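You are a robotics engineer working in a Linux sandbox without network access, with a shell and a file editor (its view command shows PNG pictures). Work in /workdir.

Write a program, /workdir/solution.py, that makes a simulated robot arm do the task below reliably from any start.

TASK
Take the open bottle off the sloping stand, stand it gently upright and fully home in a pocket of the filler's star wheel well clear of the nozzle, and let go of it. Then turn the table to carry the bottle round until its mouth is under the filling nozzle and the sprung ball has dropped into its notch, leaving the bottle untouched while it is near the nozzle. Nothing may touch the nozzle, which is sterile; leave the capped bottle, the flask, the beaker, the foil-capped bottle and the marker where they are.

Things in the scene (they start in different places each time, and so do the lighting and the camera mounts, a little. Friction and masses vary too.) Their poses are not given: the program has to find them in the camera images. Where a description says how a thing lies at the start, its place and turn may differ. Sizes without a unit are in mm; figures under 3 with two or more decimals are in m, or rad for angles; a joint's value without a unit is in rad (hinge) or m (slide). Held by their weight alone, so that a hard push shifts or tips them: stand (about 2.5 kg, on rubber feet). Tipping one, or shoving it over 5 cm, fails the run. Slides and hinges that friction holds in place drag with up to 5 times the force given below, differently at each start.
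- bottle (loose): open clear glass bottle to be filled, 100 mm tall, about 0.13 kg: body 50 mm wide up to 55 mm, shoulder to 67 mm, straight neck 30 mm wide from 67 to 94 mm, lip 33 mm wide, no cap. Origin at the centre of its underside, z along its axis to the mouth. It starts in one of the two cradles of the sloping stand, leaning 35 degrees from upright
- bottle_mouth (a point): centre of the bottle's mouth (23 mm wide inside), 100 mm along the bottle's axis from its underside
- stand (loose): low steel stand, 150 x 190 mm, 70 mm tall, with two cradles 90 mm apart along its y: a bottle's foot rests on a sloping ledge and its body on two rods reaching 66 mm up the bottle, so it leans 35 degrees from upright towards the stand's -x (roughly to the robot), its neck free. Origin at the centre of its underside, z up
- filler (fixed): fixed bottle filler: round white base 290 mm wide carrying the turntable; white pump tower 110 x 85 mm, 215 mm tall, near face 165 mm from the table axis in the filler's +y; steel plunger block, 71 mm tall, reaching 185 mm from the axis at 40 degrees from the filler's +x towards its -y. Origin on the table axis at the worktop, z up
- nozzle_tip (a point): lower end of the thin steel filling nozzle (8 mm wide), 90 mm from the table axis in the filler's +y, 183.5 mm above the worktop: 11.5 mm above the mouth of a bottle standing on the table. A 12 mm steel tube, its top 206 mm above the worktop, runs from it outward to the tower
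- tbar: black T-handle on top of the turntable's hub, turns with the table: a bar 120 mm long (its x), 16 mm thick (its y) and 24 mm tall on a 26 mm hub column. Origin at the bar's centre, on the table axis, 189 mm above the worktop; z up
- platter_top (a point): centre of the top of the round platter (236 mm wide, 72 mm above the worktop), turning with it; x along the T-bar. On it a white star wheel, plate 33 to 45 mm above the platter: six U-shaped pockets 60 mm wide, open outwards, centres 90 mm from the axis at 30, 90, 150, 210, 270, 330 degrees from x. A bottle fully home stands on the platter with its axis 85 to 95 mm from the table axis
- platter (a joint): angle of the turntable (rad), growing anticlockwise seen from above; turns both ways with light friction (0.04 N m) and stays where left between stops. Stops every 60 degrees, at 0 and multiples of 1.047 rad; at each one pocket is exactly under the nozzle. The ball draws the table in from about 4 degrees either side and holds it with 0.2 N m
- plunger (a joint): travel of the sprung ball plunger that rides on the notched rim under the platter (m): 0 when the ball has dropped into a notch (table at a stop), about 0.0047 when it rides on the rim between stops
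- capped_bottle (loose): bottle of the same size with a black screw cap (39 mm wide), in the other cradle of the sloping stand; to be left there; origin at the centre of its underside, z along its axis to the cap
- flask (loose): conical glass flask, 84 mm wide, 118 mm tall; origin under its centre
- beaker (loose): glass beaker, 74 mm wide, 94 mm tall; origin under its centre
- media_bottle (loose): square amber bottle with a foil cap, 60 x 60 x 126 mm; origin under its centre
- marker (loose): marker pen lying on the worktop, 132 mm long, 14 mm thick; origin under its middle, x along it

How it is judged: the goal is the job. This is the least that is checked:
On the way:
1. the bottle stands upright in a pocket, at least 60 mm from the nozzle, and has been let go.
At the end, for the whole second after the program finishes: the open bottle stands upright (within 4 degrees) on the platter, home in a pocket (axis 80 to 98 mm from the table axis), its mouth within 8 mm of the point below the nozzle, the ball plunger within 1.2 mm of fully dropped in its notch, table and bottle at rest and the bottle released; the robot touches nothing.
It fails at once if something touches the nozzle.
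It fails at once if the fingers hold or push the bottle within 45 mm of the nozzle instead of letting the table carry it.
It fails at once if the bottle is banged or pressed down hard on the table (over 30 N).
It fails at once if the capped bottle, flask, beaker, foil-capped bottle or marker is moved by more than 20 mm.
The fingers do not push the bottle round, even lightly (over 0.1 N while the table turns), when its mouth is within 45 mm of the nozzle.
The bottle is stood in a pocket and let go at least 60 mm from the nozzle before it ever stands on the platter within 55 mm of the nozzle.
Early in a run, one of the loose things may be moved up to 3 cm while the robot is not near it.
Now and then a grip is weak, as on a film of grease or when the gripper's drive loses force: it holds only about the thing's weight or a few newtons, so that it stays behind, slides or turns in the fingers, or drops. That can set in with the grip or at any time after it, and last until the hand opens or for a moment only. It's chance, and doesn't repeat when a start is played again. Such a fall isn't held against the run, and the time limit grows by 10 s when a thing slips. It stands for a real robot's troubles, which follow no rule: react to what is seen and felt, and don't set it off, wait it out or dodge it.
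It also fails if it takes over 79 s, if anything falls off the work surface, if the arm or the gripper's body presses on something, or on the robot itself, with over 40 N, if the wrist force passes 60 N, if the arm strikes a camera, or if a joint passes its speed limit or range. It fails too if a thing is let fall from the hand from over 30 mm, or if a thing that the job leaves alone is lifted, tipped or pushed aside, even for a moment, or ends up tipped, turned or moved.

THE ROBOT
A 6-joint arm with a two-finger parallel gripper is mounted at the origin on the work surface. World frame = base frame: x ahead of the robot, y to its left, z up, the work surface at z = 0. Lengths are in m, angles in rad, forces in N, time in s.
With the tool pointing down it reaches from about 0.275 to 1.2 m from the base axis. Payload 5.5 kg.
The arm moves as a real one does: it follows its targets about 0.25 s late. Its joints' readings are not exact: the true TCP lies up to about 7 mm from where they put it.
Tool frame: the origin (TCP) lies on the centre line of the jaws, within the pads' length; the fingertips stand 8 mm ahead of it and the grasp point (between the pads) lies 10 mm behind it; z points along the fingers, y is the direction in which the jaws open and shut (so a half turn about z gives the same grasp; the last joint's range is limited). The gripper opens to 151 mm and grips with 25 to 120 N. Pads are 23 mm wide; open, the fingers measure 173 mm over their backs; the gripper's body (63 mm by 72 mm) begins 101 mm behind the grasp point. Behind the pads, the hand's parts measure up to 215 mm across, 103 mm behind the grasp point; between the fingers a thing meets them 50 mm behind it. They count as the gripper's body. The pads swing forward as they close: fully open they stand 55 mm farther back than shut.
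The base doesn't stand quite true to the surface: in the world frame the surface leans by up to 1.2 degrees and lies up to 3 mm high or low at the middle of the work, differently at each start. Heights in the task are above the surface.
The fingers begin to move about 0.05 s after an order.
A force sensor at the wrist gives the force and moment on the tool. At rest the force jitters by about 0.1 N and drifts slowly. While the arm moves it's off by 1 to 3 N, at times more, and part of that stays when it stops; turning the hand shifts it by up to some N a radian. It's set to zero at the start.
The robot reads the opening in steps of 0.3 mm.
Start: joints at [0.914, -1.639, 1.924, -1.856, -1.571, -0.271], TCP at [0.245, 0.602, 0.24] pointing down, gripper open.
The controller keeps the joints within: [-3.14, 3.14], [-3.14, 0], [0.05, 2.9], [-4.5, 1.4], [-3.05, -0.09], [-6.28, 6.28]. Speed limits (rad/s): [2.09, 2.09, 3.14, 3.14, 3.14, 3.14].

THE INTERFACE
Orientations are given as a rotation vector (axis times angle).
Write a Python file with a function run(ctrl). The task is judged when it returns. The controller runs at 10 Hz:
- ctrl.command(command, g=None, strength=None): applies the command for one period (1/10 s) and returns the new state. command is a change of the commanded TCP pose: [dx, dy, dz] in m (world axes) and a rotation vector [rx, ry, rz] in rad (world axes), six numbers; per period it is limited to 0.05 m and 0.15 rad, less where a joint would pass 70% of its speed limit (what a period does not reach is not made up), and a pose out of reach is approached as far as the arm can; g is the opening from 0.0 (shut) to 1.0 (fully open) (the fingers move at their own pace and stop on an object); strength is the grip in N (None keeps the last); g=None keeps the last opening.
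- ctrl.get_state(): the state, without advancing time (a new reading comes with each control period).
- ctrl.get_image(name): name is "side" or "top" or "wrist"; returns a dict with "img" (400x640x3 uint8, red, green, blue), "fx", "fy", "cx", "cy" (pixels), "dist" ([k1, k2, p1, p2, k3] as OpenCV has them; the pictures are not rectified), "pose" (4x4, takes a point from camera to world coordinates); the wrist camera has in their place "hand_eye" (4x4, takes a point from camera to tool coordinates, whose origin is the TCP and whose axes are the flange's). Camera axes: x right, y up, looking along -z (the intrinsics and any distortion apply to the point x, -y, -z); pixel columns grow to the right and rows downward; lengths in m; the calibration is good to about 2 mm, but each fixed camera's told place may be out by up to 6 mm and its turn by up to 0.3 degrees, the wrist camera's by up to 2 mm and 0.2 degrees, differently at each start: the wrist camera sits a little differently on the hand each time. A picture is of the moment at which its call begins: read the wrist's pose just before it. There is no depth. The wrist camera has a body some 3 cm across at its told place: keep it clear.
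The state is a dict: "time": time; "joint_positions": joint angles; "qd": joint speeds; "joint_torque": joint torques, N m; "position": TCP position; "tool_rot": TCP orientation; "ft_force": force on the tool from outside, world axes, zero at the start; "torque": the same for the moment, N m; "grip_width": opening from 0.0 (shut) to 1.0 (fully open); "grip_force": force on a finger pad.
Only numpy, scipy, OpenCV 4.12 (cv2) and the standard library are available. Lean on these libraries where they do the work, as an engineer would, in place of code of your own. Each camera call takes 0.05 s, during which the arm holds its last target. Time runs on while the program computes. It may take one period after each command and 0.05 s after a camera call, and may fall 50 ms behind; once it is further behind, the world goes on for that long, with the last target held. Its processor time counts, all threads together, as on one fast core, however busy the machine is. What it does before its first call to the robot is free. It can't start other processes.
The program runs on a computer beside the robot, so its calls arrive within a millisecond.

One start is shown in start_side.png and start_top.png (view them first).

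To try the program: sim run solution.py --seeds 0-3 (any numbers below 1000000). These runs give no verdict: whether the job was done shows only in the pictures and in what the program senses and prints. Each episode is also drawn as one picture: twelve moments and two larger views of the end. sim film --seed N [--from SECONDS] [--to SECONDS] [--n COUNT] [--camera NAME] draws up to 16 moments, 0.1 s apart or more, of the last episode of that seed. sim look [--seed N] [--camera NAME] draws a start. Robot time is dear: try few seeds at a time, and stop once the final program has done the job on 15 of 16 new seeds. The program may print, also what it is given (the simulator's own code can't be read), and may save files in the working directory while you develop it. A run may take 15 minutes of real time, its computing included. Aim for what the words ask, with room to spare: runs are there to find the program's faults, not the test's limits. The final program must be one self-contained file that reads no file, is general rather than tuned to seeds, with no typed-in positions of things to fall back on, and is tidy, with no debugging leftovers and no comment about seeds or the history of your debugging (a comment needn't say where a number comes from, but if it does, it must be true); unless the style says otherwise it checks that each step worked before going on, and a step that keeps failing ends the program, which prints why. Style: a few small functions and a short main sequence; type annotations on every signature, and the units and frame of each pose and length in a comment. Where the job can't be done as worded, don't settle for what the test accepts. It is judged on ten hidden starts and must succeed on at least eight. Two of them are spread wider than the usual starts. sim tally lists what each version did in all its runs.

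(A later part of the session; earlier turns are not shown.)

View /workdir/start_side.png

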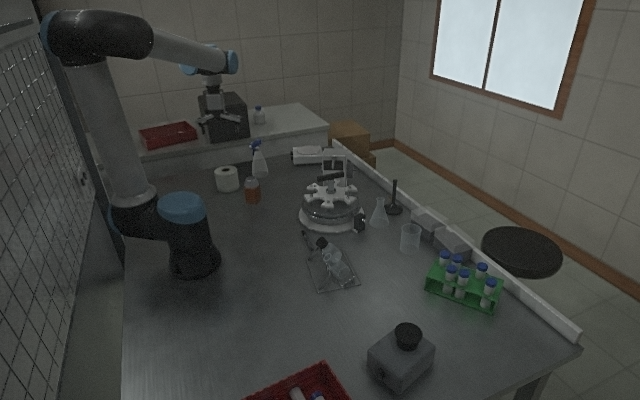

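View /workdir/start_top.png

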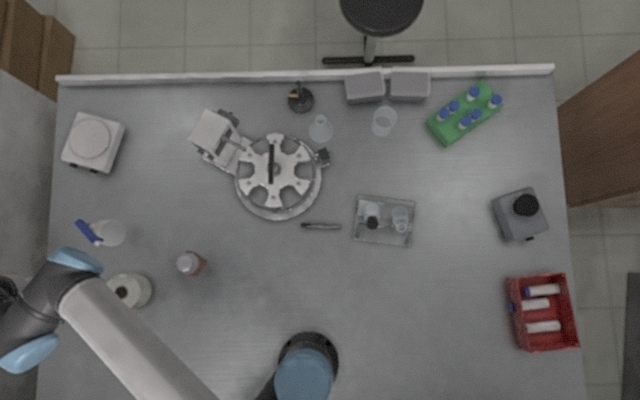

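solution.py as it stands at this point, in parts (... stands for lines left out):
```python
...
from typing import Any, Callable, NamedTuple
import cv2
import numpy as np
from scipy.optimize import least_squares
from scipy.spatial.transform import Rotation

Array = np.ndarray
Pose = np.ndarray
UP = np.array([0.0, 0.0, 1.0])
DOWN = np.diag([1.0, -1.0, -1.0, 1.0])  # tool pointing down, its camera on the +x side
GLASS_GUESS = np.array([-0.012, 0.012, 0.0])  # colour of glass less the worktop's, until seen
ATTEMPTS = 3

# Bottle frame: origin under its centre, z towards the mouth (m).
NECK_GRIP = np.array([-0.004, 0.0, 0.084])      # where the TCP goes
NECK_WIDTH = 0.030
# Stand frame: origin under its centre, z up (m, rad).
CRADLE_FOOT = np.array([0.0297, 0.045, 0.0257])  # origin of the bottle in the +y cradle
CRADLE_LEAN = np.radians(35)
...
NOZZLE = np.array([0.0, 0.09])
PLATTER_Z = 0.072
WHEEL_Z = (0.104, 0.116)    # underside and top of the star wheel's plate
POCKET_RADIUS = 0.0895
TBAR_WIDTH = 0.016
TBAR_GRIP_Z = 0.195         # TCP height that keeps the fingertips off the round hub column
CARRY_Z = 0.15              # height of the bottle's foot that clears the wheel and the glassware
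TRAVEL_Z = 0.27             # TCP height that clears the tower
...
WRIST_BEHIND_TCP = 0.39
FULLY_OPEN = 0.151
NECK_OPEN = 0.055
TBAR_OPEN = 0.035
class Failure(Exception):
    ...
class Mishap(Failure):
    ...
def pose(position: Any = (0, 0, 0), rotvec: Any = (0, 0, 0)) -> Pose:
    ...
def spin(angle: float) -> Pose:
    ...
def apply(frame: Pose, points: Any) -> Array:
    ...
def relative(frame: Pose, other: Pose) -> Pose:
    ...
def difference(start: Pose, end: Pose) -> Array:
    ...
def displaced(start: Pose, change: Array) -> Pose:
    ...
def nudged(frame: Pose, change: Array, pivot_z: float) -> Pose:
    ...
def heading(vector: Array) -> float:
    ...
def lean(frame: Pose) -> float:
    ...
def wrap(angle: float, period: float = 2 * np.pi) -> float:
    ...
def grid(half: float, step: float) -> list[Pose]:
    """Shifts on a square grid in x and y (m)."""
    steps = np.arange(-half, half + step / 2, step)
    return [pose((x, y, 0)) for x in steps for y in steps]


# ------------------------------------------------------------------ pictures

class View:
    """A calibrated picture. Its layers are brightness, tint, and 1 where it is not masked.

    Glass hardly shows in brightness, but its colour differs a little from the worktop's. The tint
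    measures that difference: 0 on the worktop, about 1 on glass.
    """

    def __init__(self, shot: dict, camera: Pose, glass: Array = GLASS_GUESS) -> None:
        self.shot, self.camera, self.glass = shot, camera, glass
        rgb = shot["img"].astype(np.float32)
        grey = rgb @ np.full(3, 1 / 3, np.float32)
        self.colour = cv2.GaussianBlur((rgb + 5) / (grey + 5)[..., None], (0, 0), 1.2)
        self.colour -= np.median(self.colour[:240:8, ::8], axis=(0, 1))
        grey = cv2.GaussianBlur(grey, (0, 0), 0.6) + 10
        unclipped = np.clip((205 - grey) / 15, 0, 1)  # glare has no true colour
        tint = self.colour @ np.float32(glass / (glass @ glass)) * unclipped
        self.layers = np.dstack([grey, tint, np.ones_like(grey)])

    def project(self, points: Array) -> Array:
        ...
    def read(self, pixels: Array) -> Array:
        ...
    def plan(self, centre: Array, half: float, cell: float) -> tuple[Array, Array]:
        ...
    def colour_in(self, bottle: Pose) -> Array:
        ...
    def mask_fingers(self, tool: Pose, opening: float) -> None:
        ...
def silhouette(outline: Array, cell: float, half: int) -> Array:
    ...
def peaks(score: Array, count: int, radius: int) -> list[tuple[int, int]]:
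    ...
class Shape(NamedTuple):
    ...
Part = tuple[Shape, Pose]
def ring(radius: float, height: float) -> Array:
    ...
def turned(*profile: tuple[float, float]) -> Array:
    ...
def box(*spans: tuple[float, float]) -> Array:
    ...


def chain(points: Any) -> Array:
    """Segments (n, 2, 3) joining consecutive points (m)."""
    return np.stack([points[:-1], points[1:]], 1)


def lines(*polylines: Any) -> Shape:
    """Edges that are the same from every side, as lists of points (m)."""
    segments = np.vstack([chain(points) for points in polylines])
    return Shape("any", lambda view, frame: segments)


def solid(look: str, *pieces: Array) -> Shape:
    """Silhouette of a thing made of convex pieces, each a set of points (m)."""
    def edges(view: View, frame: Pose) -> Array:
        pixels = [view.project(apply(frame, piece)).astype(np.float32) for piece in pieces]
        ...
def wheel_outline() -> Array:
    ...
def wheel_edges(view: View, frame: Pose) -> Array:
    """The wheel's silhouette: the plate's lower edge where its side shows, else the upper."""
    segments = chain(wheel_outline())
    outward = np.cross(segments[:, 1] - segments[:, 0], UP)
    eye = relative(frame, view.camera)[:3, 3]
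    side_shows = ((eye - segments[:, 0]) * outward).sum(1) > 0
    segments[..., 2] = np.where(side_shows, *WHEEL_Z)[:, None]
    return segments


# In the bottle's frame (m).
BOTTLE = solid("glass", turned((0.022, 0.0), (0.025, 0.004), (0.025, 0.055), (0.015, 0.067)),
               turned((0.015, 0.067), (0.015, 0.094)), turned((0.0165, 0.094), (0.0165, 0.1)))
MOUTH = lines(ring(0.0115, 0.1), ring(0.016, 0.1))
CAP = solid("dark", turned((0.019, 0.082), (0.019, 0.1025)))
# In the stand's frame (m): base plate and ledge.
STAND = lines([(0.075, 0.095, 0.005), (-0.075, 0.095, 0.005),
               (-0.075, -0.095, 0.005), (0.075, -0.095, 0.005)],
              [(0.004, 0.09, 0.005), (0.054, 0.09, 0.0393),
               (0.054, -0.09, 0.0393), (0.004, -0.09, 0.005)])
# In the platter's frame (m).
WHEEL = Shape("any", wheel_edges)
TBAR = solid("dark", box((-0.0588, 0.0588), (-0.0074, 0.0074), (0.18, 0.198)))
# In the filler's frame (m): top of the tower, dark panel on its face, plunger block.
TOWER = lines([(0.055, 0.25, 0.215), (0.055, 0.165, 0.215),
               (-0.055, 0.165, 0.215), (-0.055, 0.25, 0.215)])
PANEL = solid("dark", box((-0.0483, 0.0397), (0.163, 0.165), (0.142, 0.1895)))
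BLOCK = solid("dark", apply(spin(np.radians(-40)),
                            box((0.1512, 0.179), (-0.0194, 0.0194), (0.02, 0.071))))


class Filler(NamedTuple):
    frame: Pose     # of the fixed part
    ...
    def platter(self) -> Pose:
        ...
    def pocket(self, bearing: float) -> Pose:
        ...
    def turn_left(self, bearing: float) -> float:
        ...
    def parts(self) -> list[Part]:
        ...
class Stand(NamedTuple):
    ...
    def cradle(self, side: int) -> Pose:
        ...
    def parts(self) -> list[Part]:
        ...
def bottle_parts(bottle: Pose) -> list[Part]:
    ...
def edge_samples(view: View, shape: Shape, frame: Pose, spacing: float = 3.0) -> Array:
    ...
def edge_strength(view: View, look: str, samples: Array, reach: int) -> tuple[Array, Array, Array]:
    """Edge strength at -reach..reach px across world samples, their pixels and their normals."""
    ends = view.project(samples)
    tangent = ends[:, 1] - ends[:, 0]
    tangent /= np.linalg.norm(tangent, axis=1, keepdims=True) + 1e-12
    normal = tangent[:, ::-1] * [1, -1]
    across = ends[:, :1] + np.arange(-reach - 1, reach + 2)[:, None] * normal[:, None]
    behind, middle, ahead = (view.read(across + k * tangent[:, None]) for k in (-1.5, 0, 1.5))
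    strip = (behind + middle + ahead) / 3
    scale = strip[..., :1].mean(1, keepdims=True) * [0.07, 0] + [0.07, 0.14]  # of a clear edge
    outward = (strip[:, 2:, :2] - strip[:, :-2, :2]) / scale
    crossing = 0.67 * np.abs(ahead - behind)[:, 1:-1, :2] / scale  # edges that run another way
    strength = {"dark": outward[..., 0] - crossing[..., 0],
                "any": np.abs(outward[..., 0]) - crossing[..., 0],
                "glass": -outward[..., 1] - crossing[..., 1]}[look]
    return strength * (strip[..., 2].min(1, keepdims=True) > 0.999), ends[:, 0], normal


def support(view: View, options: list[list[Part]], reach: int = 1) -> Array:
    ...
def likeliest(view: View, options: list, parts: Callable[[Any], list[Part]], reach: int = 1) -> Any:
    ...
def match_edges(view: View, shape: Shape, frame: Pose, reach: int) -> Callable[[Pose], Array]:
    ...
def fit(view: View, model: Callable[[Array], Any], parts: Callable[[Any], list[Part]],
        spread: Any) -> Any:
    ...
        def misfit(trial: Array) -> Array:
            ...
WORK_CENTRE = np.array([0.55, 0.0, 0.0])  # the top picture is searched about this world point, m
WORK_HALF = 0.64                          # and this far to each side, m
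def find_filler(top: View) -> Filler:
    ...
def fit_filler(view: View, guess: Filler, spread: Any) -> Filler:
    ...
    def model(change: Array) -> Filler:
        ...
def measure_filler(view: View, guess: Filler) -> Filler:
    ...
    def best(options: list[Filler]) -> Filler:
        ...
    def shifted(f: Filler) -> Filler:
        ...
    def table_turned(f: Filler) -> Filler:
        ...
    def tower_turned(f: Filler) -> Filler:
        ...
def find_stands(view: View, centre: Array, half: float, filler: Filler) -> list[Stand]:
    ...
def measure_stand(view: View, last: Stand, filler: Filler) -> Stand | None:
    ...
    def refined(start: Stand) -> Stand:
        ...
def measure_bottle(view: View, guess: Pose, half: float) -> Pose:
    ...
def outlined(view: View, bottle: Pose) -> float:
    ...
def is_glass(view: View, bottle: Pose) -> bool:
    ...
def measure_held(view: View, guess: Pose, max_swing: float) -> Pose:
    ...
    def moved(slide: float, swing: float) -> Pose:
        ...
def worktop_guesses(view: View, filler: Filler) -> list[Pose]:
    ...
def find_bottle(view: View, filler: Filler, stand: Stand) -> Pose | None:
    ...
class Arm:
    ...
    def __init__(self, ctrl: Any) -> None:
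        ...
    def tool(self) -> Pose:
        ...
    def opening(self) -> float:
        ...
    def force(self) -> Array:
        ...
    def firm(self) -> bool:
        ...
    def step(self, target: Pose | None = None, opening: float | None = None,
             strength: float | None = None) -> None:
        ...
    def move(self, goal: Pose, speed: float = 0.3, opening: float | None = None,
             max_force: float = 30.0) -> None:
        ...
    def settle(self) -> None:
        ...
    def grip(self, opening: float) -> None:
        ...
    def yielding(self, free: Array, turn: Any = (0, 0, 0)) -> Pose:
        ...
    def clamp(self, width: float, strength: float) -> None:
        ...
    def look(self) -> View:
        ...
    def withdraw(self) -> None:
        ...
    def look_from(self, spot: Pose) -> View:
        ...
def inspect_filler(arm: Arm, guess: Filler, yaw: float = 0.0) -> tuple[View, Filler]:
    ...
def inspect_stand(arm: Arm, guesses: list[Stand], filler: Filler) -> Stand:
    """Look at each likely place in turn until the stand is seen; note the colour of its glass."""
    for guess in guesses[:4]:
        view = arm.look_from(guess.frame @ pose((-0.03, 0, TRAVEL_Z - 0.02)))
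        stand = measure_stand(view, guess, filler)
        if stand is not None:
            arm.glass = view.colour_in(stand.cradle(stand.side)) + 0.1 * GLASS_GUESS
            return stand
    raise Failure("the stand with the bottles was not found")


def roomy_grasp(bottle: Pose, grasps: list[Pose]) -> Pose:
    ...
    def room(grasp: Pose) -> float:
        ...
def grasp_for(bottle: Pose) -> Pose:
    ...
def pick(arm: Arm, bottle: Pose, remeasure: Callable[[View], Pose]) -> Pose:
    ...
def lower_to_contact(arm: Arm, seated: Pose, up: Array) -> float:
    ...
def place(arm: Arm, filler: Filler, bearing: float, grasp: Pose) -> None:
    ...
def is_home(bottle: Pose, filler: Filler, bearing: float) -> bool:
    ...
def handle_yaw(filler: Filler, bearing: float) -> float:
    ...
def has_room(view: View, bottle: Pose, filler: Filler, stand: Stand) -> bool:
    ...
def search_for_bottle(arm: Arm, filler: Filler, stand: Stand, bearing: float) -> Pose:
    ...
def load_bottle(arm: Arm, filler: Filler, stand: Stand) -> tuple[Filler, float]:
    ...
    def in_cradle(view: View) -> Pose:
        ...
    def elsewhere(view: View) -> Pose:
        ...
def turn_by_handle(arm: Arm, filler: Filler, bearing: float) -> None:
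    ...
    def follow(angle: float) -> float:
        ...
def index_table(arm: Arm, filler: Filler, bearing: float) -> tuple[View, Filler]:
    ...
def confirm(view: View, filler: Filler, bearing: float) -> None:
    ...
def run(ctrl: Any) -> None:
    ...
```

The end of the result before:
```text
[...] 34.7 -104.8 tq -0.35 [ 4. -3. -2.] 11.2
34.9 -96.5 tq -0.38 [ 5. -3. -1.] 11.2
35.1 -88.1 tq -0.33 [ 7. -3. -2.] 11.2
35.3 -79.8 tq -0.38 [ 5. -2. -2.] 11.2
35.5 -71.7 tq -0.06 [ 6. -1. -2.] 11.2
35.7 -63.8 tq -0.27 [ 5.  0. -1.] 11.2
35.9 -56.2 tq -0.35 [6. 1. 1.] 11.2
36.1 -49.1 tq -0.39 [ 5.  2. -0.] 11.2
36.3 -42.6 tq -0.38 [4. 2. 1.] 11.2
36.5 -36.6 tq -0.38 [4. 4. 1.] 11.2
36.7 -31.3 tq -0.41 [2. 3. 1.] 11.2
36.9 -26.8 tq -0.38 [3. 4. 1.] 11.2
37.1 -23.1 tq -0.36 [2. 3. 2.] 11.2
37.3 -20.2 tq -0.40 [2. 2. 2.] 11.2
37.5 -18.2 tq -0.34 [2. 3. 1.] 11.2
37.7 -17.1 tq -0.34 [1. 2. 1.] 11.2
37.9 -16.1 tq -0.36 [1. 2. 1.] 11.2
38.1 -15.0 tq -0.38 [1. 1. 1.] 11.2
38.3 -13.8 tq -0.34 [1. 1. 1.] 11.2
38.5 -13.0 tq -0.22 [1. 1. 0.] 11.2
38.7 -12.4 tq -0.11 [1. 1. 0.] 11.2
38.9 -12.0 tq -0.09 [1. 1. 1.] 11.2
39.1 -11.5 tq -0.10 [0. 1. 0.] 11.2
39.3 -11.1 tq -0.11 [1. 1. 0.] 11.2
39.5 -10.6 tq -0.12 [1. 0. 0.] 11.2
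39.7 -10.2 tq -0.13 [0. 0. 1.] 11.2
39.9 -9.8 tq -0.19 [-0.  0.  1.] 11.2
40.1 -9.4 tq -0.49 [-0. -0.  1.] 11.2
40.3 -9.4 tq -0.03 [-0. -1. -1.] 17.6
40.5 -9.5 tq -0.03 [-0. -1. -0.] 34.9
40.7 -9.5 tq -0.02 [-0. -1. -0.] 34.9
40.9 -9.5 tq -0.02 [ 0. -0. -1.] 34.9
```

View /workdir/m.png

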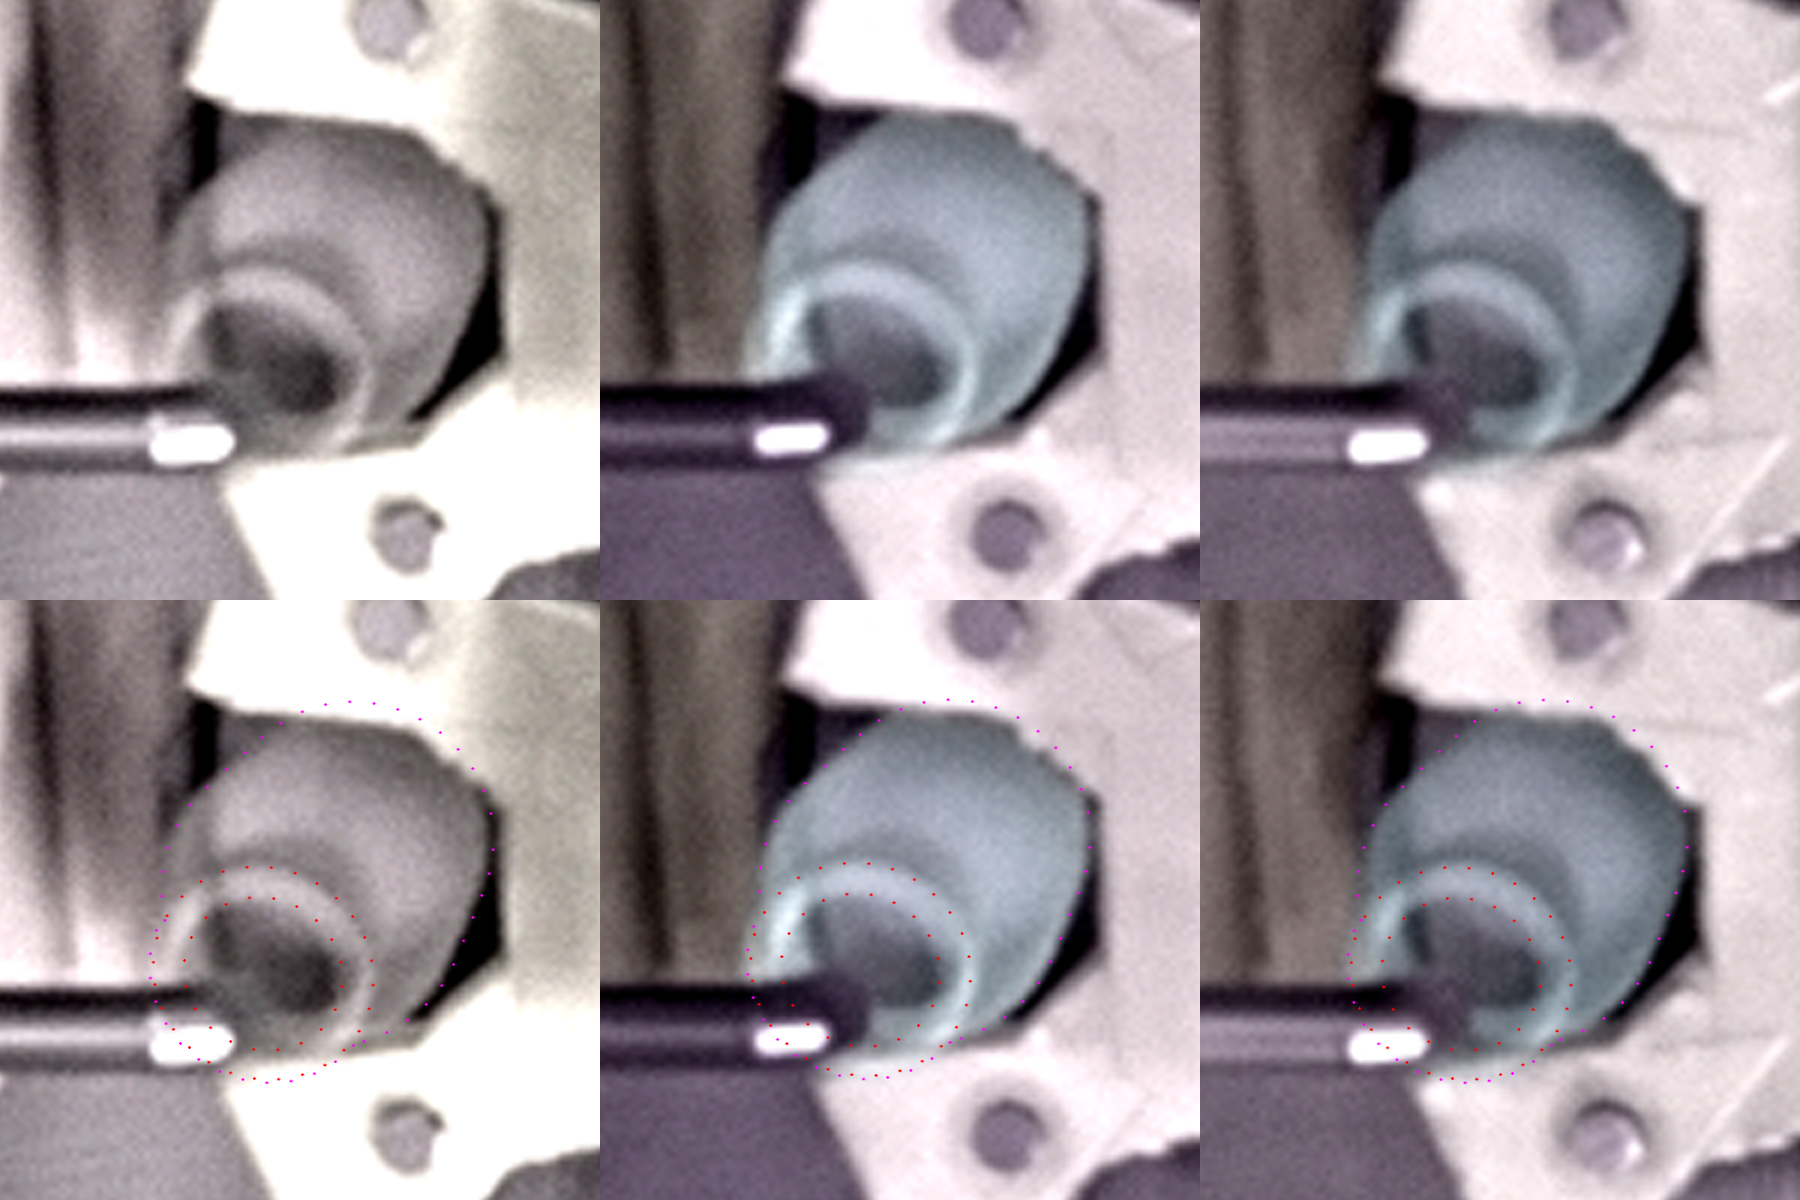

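```bash
cd /workdir; cat > ev2.py <<'E'
import w as P,v_prev,ev,numpy as np,itertools
C=[c for c in ev.cases(P) if c[0]=='pocket' and not(c[1]=='25585' and c[2]>9)]
V=[];TR=[]
for k,f,j,sh,g,T in C:
    V.append(ev.mk(P,sh,g))
    t=v_prev.measure_bottle(ev.mk(v_prev,sh,g+.1*P.GLASS_GUESS),T,.016)
    TR.append(T if (f,j)==('29715',7) else t)
G=P.grid(.016,.002);D=np.array([np.linalg.norm(g[:3,3]) for g in G])
orig=P.edge_strength
def es(view,look,samples,reach):
    ends = view.project(samples)
    tangent = ends[:, 1] - ends[:, 0]
    tangent /= np.linalg.norm(tangent, axis=1, keepdims=True) + 1e-12
    normal = tangent[:, ::-1] * [1, -1]
    across = ends[:, :1] + np.arange(-reach - 1, reach + 2)[:, None] * normal[:, None]
    behind, middle, ahead = (view.read(across + k * tangent[:, None]) for k in (-1.5, 0, 1.5))
    strip = (behind + middle + ahead) / 3
    scale = strip[..., :1].mean(1, keepdims=True) * [0.07, 0] + [0.07, 0.14]
    o = (strip[:, 2:, :2] - strip[:, :-2, :2]) / scale
    c = 0.67 * np.abs(ahead - behind)[:, 1:-1, :2] / scale
    s=LOOK[look](o[...,0],c[...,0],o[...,1],c[...,1])
    return s * (strip[..., 2].min(1, keepdims=True) > 0.999), ends[:, 0], normal
P.edge_strength=es
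LOOK={'any':lambda o,c,t,d:abs(o)-c,'dark':lambda o,c,t,d:o-c,'light':lambda o,c,t,d:-o-c,
'dark2':lambda o,c,t,d:2*(o-c),'light2':lambda o,c,t,d:2*(-o-c),'any2':lambda o,c,t,d:2*(abs(o)-c),
'tint':lambda o,c,t,d:-t-d,'tintc':lambda o,c,t,d:np.maximum(-t-d,-.2),
'g1':lambda o,c,t,d:.7*np.tanh(2*(abs(o)-c))+np.clip(-t-d,-.2,2),
'g2':lambda o,c,t,d:.7*np.tanh(2*np.maximum(abs(o)-c,-.1))+np.clip(-t-d,-.2,2),
'g3':lambda o,c,t,d:.7*np.tanh(2*(abs(o)-c))/(1+(o/5)**2)+np.clip(-t-d,-.2,2),
'g4':lambda o,c,t,d:1.0*np.tanh(2*(abs(o)-c))/(1+(o/4)**2)+np.clip(-t-d,0,2),
}
def sh(look,base): return P.Shape(look,base.edges)
IN=P.solid('x',P.ring(.0115,.1));OUT=P.solid('x',P.ring(.016,.1))
parts={('B',l):sh(l,P.BOTTLE) for l in('tint','tintc','g1','g2','g3','g4','light2')}
parts.update({('I',l):sh(l,IN) for l in('any','any2','dark','dark2')});parts.update({('O',l):sh(l,OUT) for l in('any','any2','light','light2')})
S={k:np.array([P.support(v,[[(s,g@t)] for g in G]) for v,t in zip(V,TR)]) for k,s in parts.items()}
res=[]
for b,i,o in itertools.product(*[[k for k in S if k[0]==x] for x in 'BIO']):
  for wb in (.33,.5):
    s=wb*S[b]+(1-wb)/2*(S[i]+S[o]);m=s[:,D<.0021].max(1)-s[:,D>.0039].max(1)
    res.append((np.sort(m)[:3].mean(),m.min(),np.median(m),wb,b[1],i[1],o[1],C[m.argmin()][1:3]))
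res.sort(key=lambda r:-r[0])
for r in res[:15]+[r for r in res if r[3]==.5 and r[5:7]==('any','any')]: print('%.3f %.3f %.3f'%r[:3],r[3:])
E
python3 ev2.py
```

```text
0.085 0.040 0.219 (0.5, 'tintc', 'dark', 'light2', ('27334', 7))
0.084 0.026 0.225 (0.5, 'tintc', 'dark2', 'light2', ('27334', 7))
0.078 0.059 0.171 (0.5, 'g1', 'dark2', 'any2', ('27334', 7))
0.077 0.028 0.218 (0.5, 'tintc', 'dark2', 'light', ('27334', 7))
0.076 0.057 0.170 (0.5, 'g3', 'dark2', 'any2', ('27334', 7))
0.076 0.028 0.226 (0.5, 'g2', 'dark', 'light2', ('27334', 7))
0.075 0.030 0.222 (0.5, 'g1', 'dark', 'light2', ('27334', 7))
0.075 0.046 0.165 (0.5, 'g2', 'dark2', 'any2', ('27334', 7))
0.074 0.054 0.148 (0.5, 'g1', 'dark', 'any', ('28437', 11))
0.074 0.033 0.199 (0.5, 'g2', 'dark', 'light', ('27334', 7))
0.074 0.051 0.152 (0.5, 'g3', 'dark', 'any', ('28437', 11))
0.074 0.028 0.222 (0.5, 'g3', 'dark', 'light2', ('27334', 7))
0.073 0.050 0.171 (0.5, 'g1', 'dark2', 'any', ('27334', 7))
0.073 -0.006 0.226 (0.5, 'g2', 'dark2', 'light2', ('27334', 7))
0.073 0.035 0.193 (0.5, 'g1', 'dark', 'light', ('27334', 7))
0.012 -0.007 0.075 (0.5, 'g4', 'any', 'any', ('25585', 7))
0.008 -0.012 0.079 (0.5, 'g2', 'any', 'any', ('25585', 7))
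0.004 -0.017 0.082 (0.5, 'g3', 'any', 'any', ('25585', 7))
0.004 -0.016 0.077 (0.5, 'g1', 'any', 'any', ('25585', 7))
-0.007 -0.016 0.093 (0.5, 'tintc', 'any', 'any', ('29715', 7))
-0.029 -0.072 0.094 (0.5, 'tint', 'any', 'any', ('29715', 7))
-0.135 -0.160 0.024 (0.5, 'light2', 'any', 'any', ('27334', 7))
```

```bash
cd /workdir; python3 - <<'E'
s=open('solution.py').read()
def rep(a,b):
    global s
    assert s.count(a)==1,a
    s=s.replace(a,b)
rep('''        tint = self.colour @ np.float32(glass / (glass @ glass)) * unclipped
''','''        tint = self.colour @ np.float32(glass / (glass @ glass + FAINT_TINT ** 2)) * unclipped
''')
rep('''ATTEMPTS = 3
''','''FAINT_TINT = 0.008                            # a smaller colour difference counts for little
ATTEMPTS = 3
''')
rep('''    Glass hardly shows in brightness, but its colour differs a little from the worktop's. The tint
    measures that difference: 0 on the worktop, about 1 on glass.
''','''    Glass shows only faintly in brightness, but its colour mostly differs a little from the
    worktop's. The tint measures that difference: 0 on the worktop, up to about 1 on glass.
''')
rep('''    strength = {"dark": outward[..., 0] - crossing[..., 0],
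                "any": np.abs(outward[..., 0]) - crossing[..., 0],
                "glass": -outward[..., 1] - crossing[..., 1]}[look]
''','''    strength = (outward[..., 0] if look == "dark" else np.abs(outward[..., 0])) - crossing[..., 0]
    if look == "glass":  # even a faint edge in brightness counts, and so does a fall in tint
        untinted = np.clip(-outward[..., 1] - crossing[..., 1], -0.2, 2.0)
        strength = 0.7 * np.tanh(2 * strength) + untinted
''')
rep('''def lines(*polylines: Any) -> Shape:
    """Edges that are the same from every side, as lists of points (m)."""
    segments = np.vstack([chain(points) for points in polylines])
    return Shape("any", lambda view, frame: segments)
''','''def lines(look: str, *polylines: Any) -> Shape:
    """Fixed edges as lists of points (m); the inside lies to the right of each, seen from above."""
    segments = np.vstack([chain(points) for points in polylines])
    return Shape(look, lambda view, frame: segments)
''')
rep('''MOUTH = lines(ring(0.0115, 0.1), ring(0.016, 0.1))
''','''MOUTH = lines("dark", ring(0.0115, 0.1)[::-1], ring(0.016, 0.1))  # darker to each side of the lip
''')
rep('''STAND = lines([(0.075, 0.095, 0.005), (-0.075, 0.095, 0.005),
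               (-0.075, -0.095, 0.005), (0.075, -0.095, 0.005)],
''','''STAND = lines("any",
              [(0.075, 0.095, 0.005), (-0.075, 0.095, 0.005),
               (-0.075, -0.095, 0.005), (0.075, -0.095, 0.005)],
''')
rep('''TOWER = lines([(0.055, 0.25, 0.215), (0.055, 0.165, 0.215),
               (-0.055, 0.165, 0.215), (-0.055, 0.25, 0.215)])
''','''TOWER = lines("any", [(0.055, 0.25, 0.215), (0.055, 0.165, 0.215),
                      (-0.055, 0.165, 0.215), (-0.055, 0.25, 0.215)])
''')
rep(''' + 0.1 * GLASS_GUESS
''','''
''')
open('solution.py','w').write(s)
E
python3 ev.py solution stand,held,hover,pocket; cat > ev3.py <<'E'
import solution as P,ev,pickle,glob,numpy as np
np.set_printoptions(precision=2,suppress=True,linewidth=200)
A=[]
for f in sorted(glob.glob('d/q_*.pkl')):
    R=pickle.load(open(f,'rb'));St=[t for j,t in R['log'] if t[0]=='S']
    if not St: continue
    j=[j for j,t in R['log'] if t[0]=='S'][0];S=P.Stand(*St[0][1:]);g=ev.mk(P,R['shots'][j]).colour_in(S.cradle(S.side))
    F=P.Filler(*R['log'][0][1][1:]);v=ev.mk(P,R['shots'][1],g)
    o=[]
    for b in np.radians(range(30,360,60)):
        r=P.measure_bottle(v,F.pocket(b),.016);o.append(P.support(v,[P.bottle_parts(r)])[0])
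    print(f,'empty pockets',np.array(o))
    for k,sh in enumerate(R['shots']):
        if k and sh[1]['position'][2]>.33 or k==4:
            v=ev.mk(P,sh,g);u=v.project(S.cradle(S.side)[:3,3])
            if 20<u[0]<620 and 20<u[1]<280:
                r=P.measure_bottle(v,S.cradle(S.side),.008);print('    cradle view',k,np.array([P.support(v,[[p]])[0] for p in P.bottle_parts(r)]),P.relative(S.cradle(S.side),r)[:3,3]*1e3)
E
python3 ev3.py
```

```text
stand 24123 2 foot [ 1.6  0.5 -0.2] rot [ 0.2 -0.2] sup 0.90 0.40 |g| 3.3
stand 24123 3 foot [2.4 0.2 0.1] rot [ 0.7 -0.6] sup 0.93 0.35 |g| 3.3
stand 25585 2 foot [ 0.5 -0.7 -0.5] rot [ 0.2 -0.1] sup 0.47 0.47 |g| 0.2
stand 25585 3 foot [ 1.2 -0.6 -1.2] rot [ 0.6 -0.1] sup 0.43 0.36 |g| 0.2
stand 25785 2 foot [-0.2  0.4 -0.8] rot [0.3 0.3] sup 0.89 0.59 |g| 3.4
stand 25785 3 foot [ 0.3  0.4 -0.9] rot [0.6 0.4] sup 0.88 0.51 |g| 3.4
stand 26149 2 foot [0.5 0.3 0.1] rot [-0.  0.] sup 0.89 0.39 |g| 2.7
stand 26149 3 foot [-0.7 -0.1 -1.8] rot [-0.3  0.3] sup 0.90 0.42 |g| 2.7
stand 26613 2 foot [ 0.1  0.2 -0.5] rot [-0.1  0.3] sup 0.95 0.58 |g| 4.4
stand 26613 3 foot [ 0.1  0.  -0.3] rot [-0.2  0.2] sup 0.94 0.41 |g| 4.4
stand 26702 2 foot [-0.6 -0.  -0.8] rot [-0.4  0.2] sup 0.80 0.31 |g| 2.0
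stand 26702 3 foot [-0.   2.9  3. ] rot [3.9 0. ] sup 0.79 0.44 |g| 2.0
stand 27047 2 foot [ 0.9 -0.8 -0.1] rot [-0.2 -0.2] sup 0.81 0.62 |g| 1.4
stand 27047 3 foot [ 1.4  0.3 -0.4] rot [-0.  -0.1] sup 0.81 0.59 |g| 1.4
stand 27334 2 foot [-0.9  0.7 -0.8] rot [0.3 0.2] sup 0.91 0.37 |g| 2.3
stand 27334 3 foot [-0.2 -0.3 -1.3] rot [-0.2  0.1] sup 0.93 0.48 |g| 2.3
stand 27977 2 foot [-0.2  0.1 -0.4] rot [-0.2 -0.1] sup 0.80 0.11 |g| 1.3
stand 27977 3 foot [-0.3 -0.1 -2. ] rot [-0.2  0.3] sup 0.88 0.53 |g| 1.3
stand 28437 2 foot [ 3.  -0.3  0. ] rot [ 0.1 -0.7] sup 0.91 0.59 |g| 2.8
stand 28437 3 foot [-1.2 -0.1 -1.5] rot [0.1 0.5] sup 0.87 0.20 |g| 2.8
stand 28566 2 foot [-0.1 -0.7 -1. ] rot [-0.4  0.1] sup 0.94 0.58 |g| 3.9
stand 28566 3 foot [-0.2 -0.7 -0.4] rot [-0.4  0.4] sup 0.97 0.86 |g| 3.9
stand 28569 2 foot [-0.1 -0.3 -1.2] rot [-0.5  0.1] sup 0.90 0.48 |g| 1.5
stand 28569 3 foot [-1.  -0.4 -1.6] rot [-0.4  0.5] sup 0.94 0.60 |g| 1.5
stand 29715 2 foot [ 0.3  0.6 -0.4] rot [0.6 0.1] sup 0.78 0.72 |g| 0.4
stand 29715 3 foot [-0.  -0.1 -0.9] rot [0.  0.4] sup 0.79 0.65 |g| 0.4
stand 30205 2 foot [ 1.6 -0.   0.3] rot [-0.1 -0.3] sup 0.91 0.69 |g| 3.7
stand 30205 3 foot [ 2.  -0.2  0.9] rot [-0.2 -0.4] sup 0.93 0.83 |g| 3.7
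held 24123 4 foot [-1.3  0.1 -3.8] rot [-0.   0.6] sup 0.57 0.34 |g| 3.3
held 25585 4 foot [3.6 0.2 0.2] rot [-0.2 -1.6] sup 0.29 0.38 |g| 0.2
held 25785 4 foot [-0.   0.1 -1.2] rot [0.2 0. ] sup 0.57 0.35 |g| 3.4
held 26149 4 foot [ 0.2 -0.6 -1.2] rot [-0.  -0.1] sup 0.55 0.37 |g| 2.7
held 26613 6 foot [-0.4 -0.4 -1.6] rot [-0.1  0.1] sup 0.55 0.38 |g| 4.4
held 26702 6 foot [ 0.2 -0.2 -0.4] rot [-0.  0.] sup 0.54 0.38 |g| 2.0
held 27047 4 foot [ 1.6  0.  -0.8] rot [ 0.2 -1. ] sup 0.51 0.23 |g| 1.4
held 27334 4 foot [-0.7 -1.  -0.1] rot [-0.1  0.7] sup 0.55 0.47 |g| 2.3
held 27977 4 foot [-0.4  0.7 -0.9] rot [0.3 0.2] sup 0.52 0.43 |g| 1.3
held 28437 4 foot [-2.9 -0.6 -1.5] rot [0.  1.4] sup 0.55 0.38 |g| 2.8
held 28566 4 foot [ 2.3 -0.5 -1.5] rot [ 0.1 -1.7] sup 0.56 0.35 |g| 3.9
held 28569 4 foot [ 0. -0. -0.] rot [0. 0.] sup 0.02 -0.02 |g| 1.5
held 29715 4 foot [ 0.6 -0.   0.2] rot [ 0.  -0.2] sup 0.44 0.55 |g| 0.4
held 30205 4 foot [ 1.4 -0.1 -2.3] rot [ 0.1 -1. ] sup 0.38 0.16 |g| 3.7
hover 24123 5 foot [ 0.2  0.  -2.3] rot [-0.  -0.1] sup 0.54 0.31 |g| 3.3
hover 25585 5 foot [1.5 0.2 0.9] rot [-0.  -0.3] sup 0.32 0.33 |g| 0.2
hover 25785 5 foot [-0.4  0.9 -0.8] rot [-0.  0.] sup 0.48 0.19 |g| 3.4
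hover 26149 5 foot [-0.6 -0.6 -0.7] rot [-0.   0.2] sup 0.52 0.24 |g| 2.7
hover 26613 7 foot [-0.3 -0.5 -0.6] rot [-0.1  0.3] sup 0.55 0.42 |g| 4.4
hover 27047 5 foot [ 1.  -0.6 -0.5] rot [ 0.  -0.7] sup 0.53 0.34 |g| 1.4
hover 27334 5 foot [ 0.5 -0.2 -0.1] rot [ 0.2 -0.1] sup 0.43 0.41 |g| 2.3
hover 28437 5 foot [-2.5  0.3 -0.8] rot [0.1 1.3] sup 0.44 0.28 |g| 2.8
hover 28566 5 foot [ 1.9 -0.9 -0.9] rot [ 0.1 -1. ] sup 0.57 0.49 |g| 3.9
hover 28569 7 foot [ 0.   0.8 -0.8] rot [-0.  0.] sup 0.32 0.20 |g| 1.5
hover 29715 5 foot [-0.3 -0.   0.1] rot [0.  0.3] sup 0.35 0.28 |g| 0.4
hover 30205 5 foot [ 1.7 -0.  -0.6] rot [ 0.1 -0.6] sup 0.43 0.41 |g| 3.7
pocket 24123 6 foot [-0.1  0.9  0. ] rot [ 0.7 -0.3] sup 0.87 0.58 |g| 3.3
pocket 25585 6 foot [5.5 0.6 0.6] rot [ 0.2 -0. ] sup 0.48 0.67 |g| 0.2
pocket 25585 7 foot [3.1 1.6 0.5] rot [-0.4 -0. ] sup 0.44 0.67 |g| 0.2
pocket 25585 10 foot [-10.6  -8.9  -0.1] rot [ 0.2 -0.1] sup 0.23 0.03 |g| 0.2
pocket 25585 11 foot [16.2 11.6 -0.4] rot [-0.1  0.2] sup 0.38 -0.23 |g| 0.2
pocket 25785 7 foot [ 5.  -1.9 -0.3] rot [0.4 0.1] sup 0.88 0.17 |g| 3.4
pocket 25785 8 foot [ 4.1 -3.2 -0.2] rot [0.3 0.2] sup 0.80 0.23 |g| 3.4
pocket 26149 6 foot [1.2 1.4 0. ] rot [ 0.6 -0.4] sup 0.93 0.53 |g| 2.7
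pocket 26149 7 foot [ 0.1  1.4 -0.3] rot [0.7 0.1] sup 0.84 0.11 |g| 2.7
pocket 26613 8 foot [-0.2  1.1  0.3] rot [ 0.4 -0.4] sup 0.93 0.59 |g| 4.4
pocket 26613 9 foot [-0.2  1.5 -0. ] rot [ 0.8 -0.2] sup 0.81 0.40 |g| 4.4
pocket 27047 6 foot [ 1.2  1.  -0.6] rot [ 0.5 -0. ] sup 0.85 0.53 |g| 1.4
pocket 27047 9 foot [ 2.2  1.3 -0.1] rot [ 0.5 -0.4] sup 0.87 0.33 |g| 1.4
pocket 27334 6 foot [-0.7  0.3  0.5] rot [ 0.6 -0.2] sup 0.89 0.48 |g| 2.3
pocket 27334 7 foot [-12.2  -8.8   0.5] rot [-0.1 -0.3] sup 0.33 0.11 |g| 2.3
pocket 28437 6 foot [ 8.2  0.3 -0. ] rot [ 0.2 -0.1] sup 0.89 0.27 |g| 2.8
pocket 28437 7 foot [ 1.1 -2.  -0.4] rot [-0.2  0.3] sup 0.95 0.24 |g| 2.8
pocket 28437 10 foot [ 2.2  1.1 -0.3] rot [ 0.5 -0.1] sup 0.94 0.19 |g| 2.8
pocket 28437 11 foot [1.8 0.6 0.3] rot [ 0.4 -0.1] sup 0.78 0.23 |g| 2.8
pocket 28566 6 foot [ 0.2  1.5 -0.3] rot [ 0.8 -0.1] sup 0.99 0.51 |g| 3.9
pocket 28566 7 foot [ 0.5  0.8 -0.4] rot [ 0.5 -0.4] sup 0.85 0.40 |g| 3.9
pocket 28569 9 foot [-4.6  0.5 -0.1] rot [ 0.3 -0. ] sup 0.64 0.42 |g| 1.5
pocket 28569 10 foot [-3.9  0.2  0.1] rot [ 0.1 -0.3] sup 0.62 0.28 |g| 1.5
pocket 29715 6 foot [ 0.2  0.7 -0.3] rot [ 0.4 -0.1] sup 0.65 0.41 |g| 0.4
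pocket 29715 7 foot [1.1 0.9 0.1] rot [ 0.1 -0.3] sup 0.31 0.33 |g| 0.4
pocket 30205 6 foot [ 1.   1.6 -0. ] rot [ 0.7 -0.3] sup 0.92 0.53 |g| 3.7
pocket 30205 7 foot [ 0.8  0.6 -0.2] rot [ 0.2 -0.4] sup 0.83 0.43 |g| 3.7
d/q_24123280.pkl empty pockets [0.29 0.13 0.17 0.22 0.12 0.29]
    cradle view 4 [0.17 0.33] [ 9.49 -5.05 -6.68]
d/q_25585908.pkl empty pockets [0.19 0.09 0.13 0.09 0.18 0.27]
    cradle view 12 [0.21 0.07] [ 4.05  4.37 -3.01]
d/q_25785697.pkl empty pockets [0.3  0.18 0.17 0.18 0.17 0.24]
    cradle view 6 [0.18 0.2 ] [-5.63  7.56  4.52]
d/q_26149685.pkl empty pockets [0.27 0.14 0.12 0.15 0.15 0.31]
d/q_26613211.pkl empty pockets [0.2  0.08 0.13 0.12 0.11 0.28]
    cradle view 4 [0.94 0.29] [-0.18 -0.34  0.26]
d/q_26702802.pkl empty pockets [0.29 0.14 0.17 0.25 0.27 0.31]
    cradle view 4 [ 0.76 -0.05] [-0.13  0.37  0.53]
d/q_27047419.pkl empty pockets [0.31 0.15 0.22 0.21 0.15 0.32]
d/q_27334783.pkl empty pockets [0.3  0.18 0.14 0.14 0.13 0.36]
d/q_27977693.pkl empty pockets [0.23 0.19 0.13 0.14 0.27 0.31]
    cradle view 5 [0.13 0.  ] [ 6.05  9.14 -4.48]
d/q_28437313.pkl empty pockets [0.36 0.16 0.14 0.17 0.14 0.21]
    cradle view 4 [0.03 0.07] [-1.27 -2.57  0.42]
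d/q_28566462.pkl empty pockets [0.2  0.17 0.13 0.16 0.19 0.33]
d/q_28569343.pkl empty pockets [0.29 0.24 0.18 0.18 0.19 0.36]
    cradle view 5 [0.08 0.07] [-2.98 -5.17  1.95]
d/q_29715367.pkl empty pockets [0.17 0.13 0.15 0.11 0.2  0.27]
d/q_30205209.pkl empty pockets [0.22 0.17 0.11 0.14 0.17 0.28]
    cradle view 4 [0.15 0.31] [ 7.54  3.62 -5.34]
```

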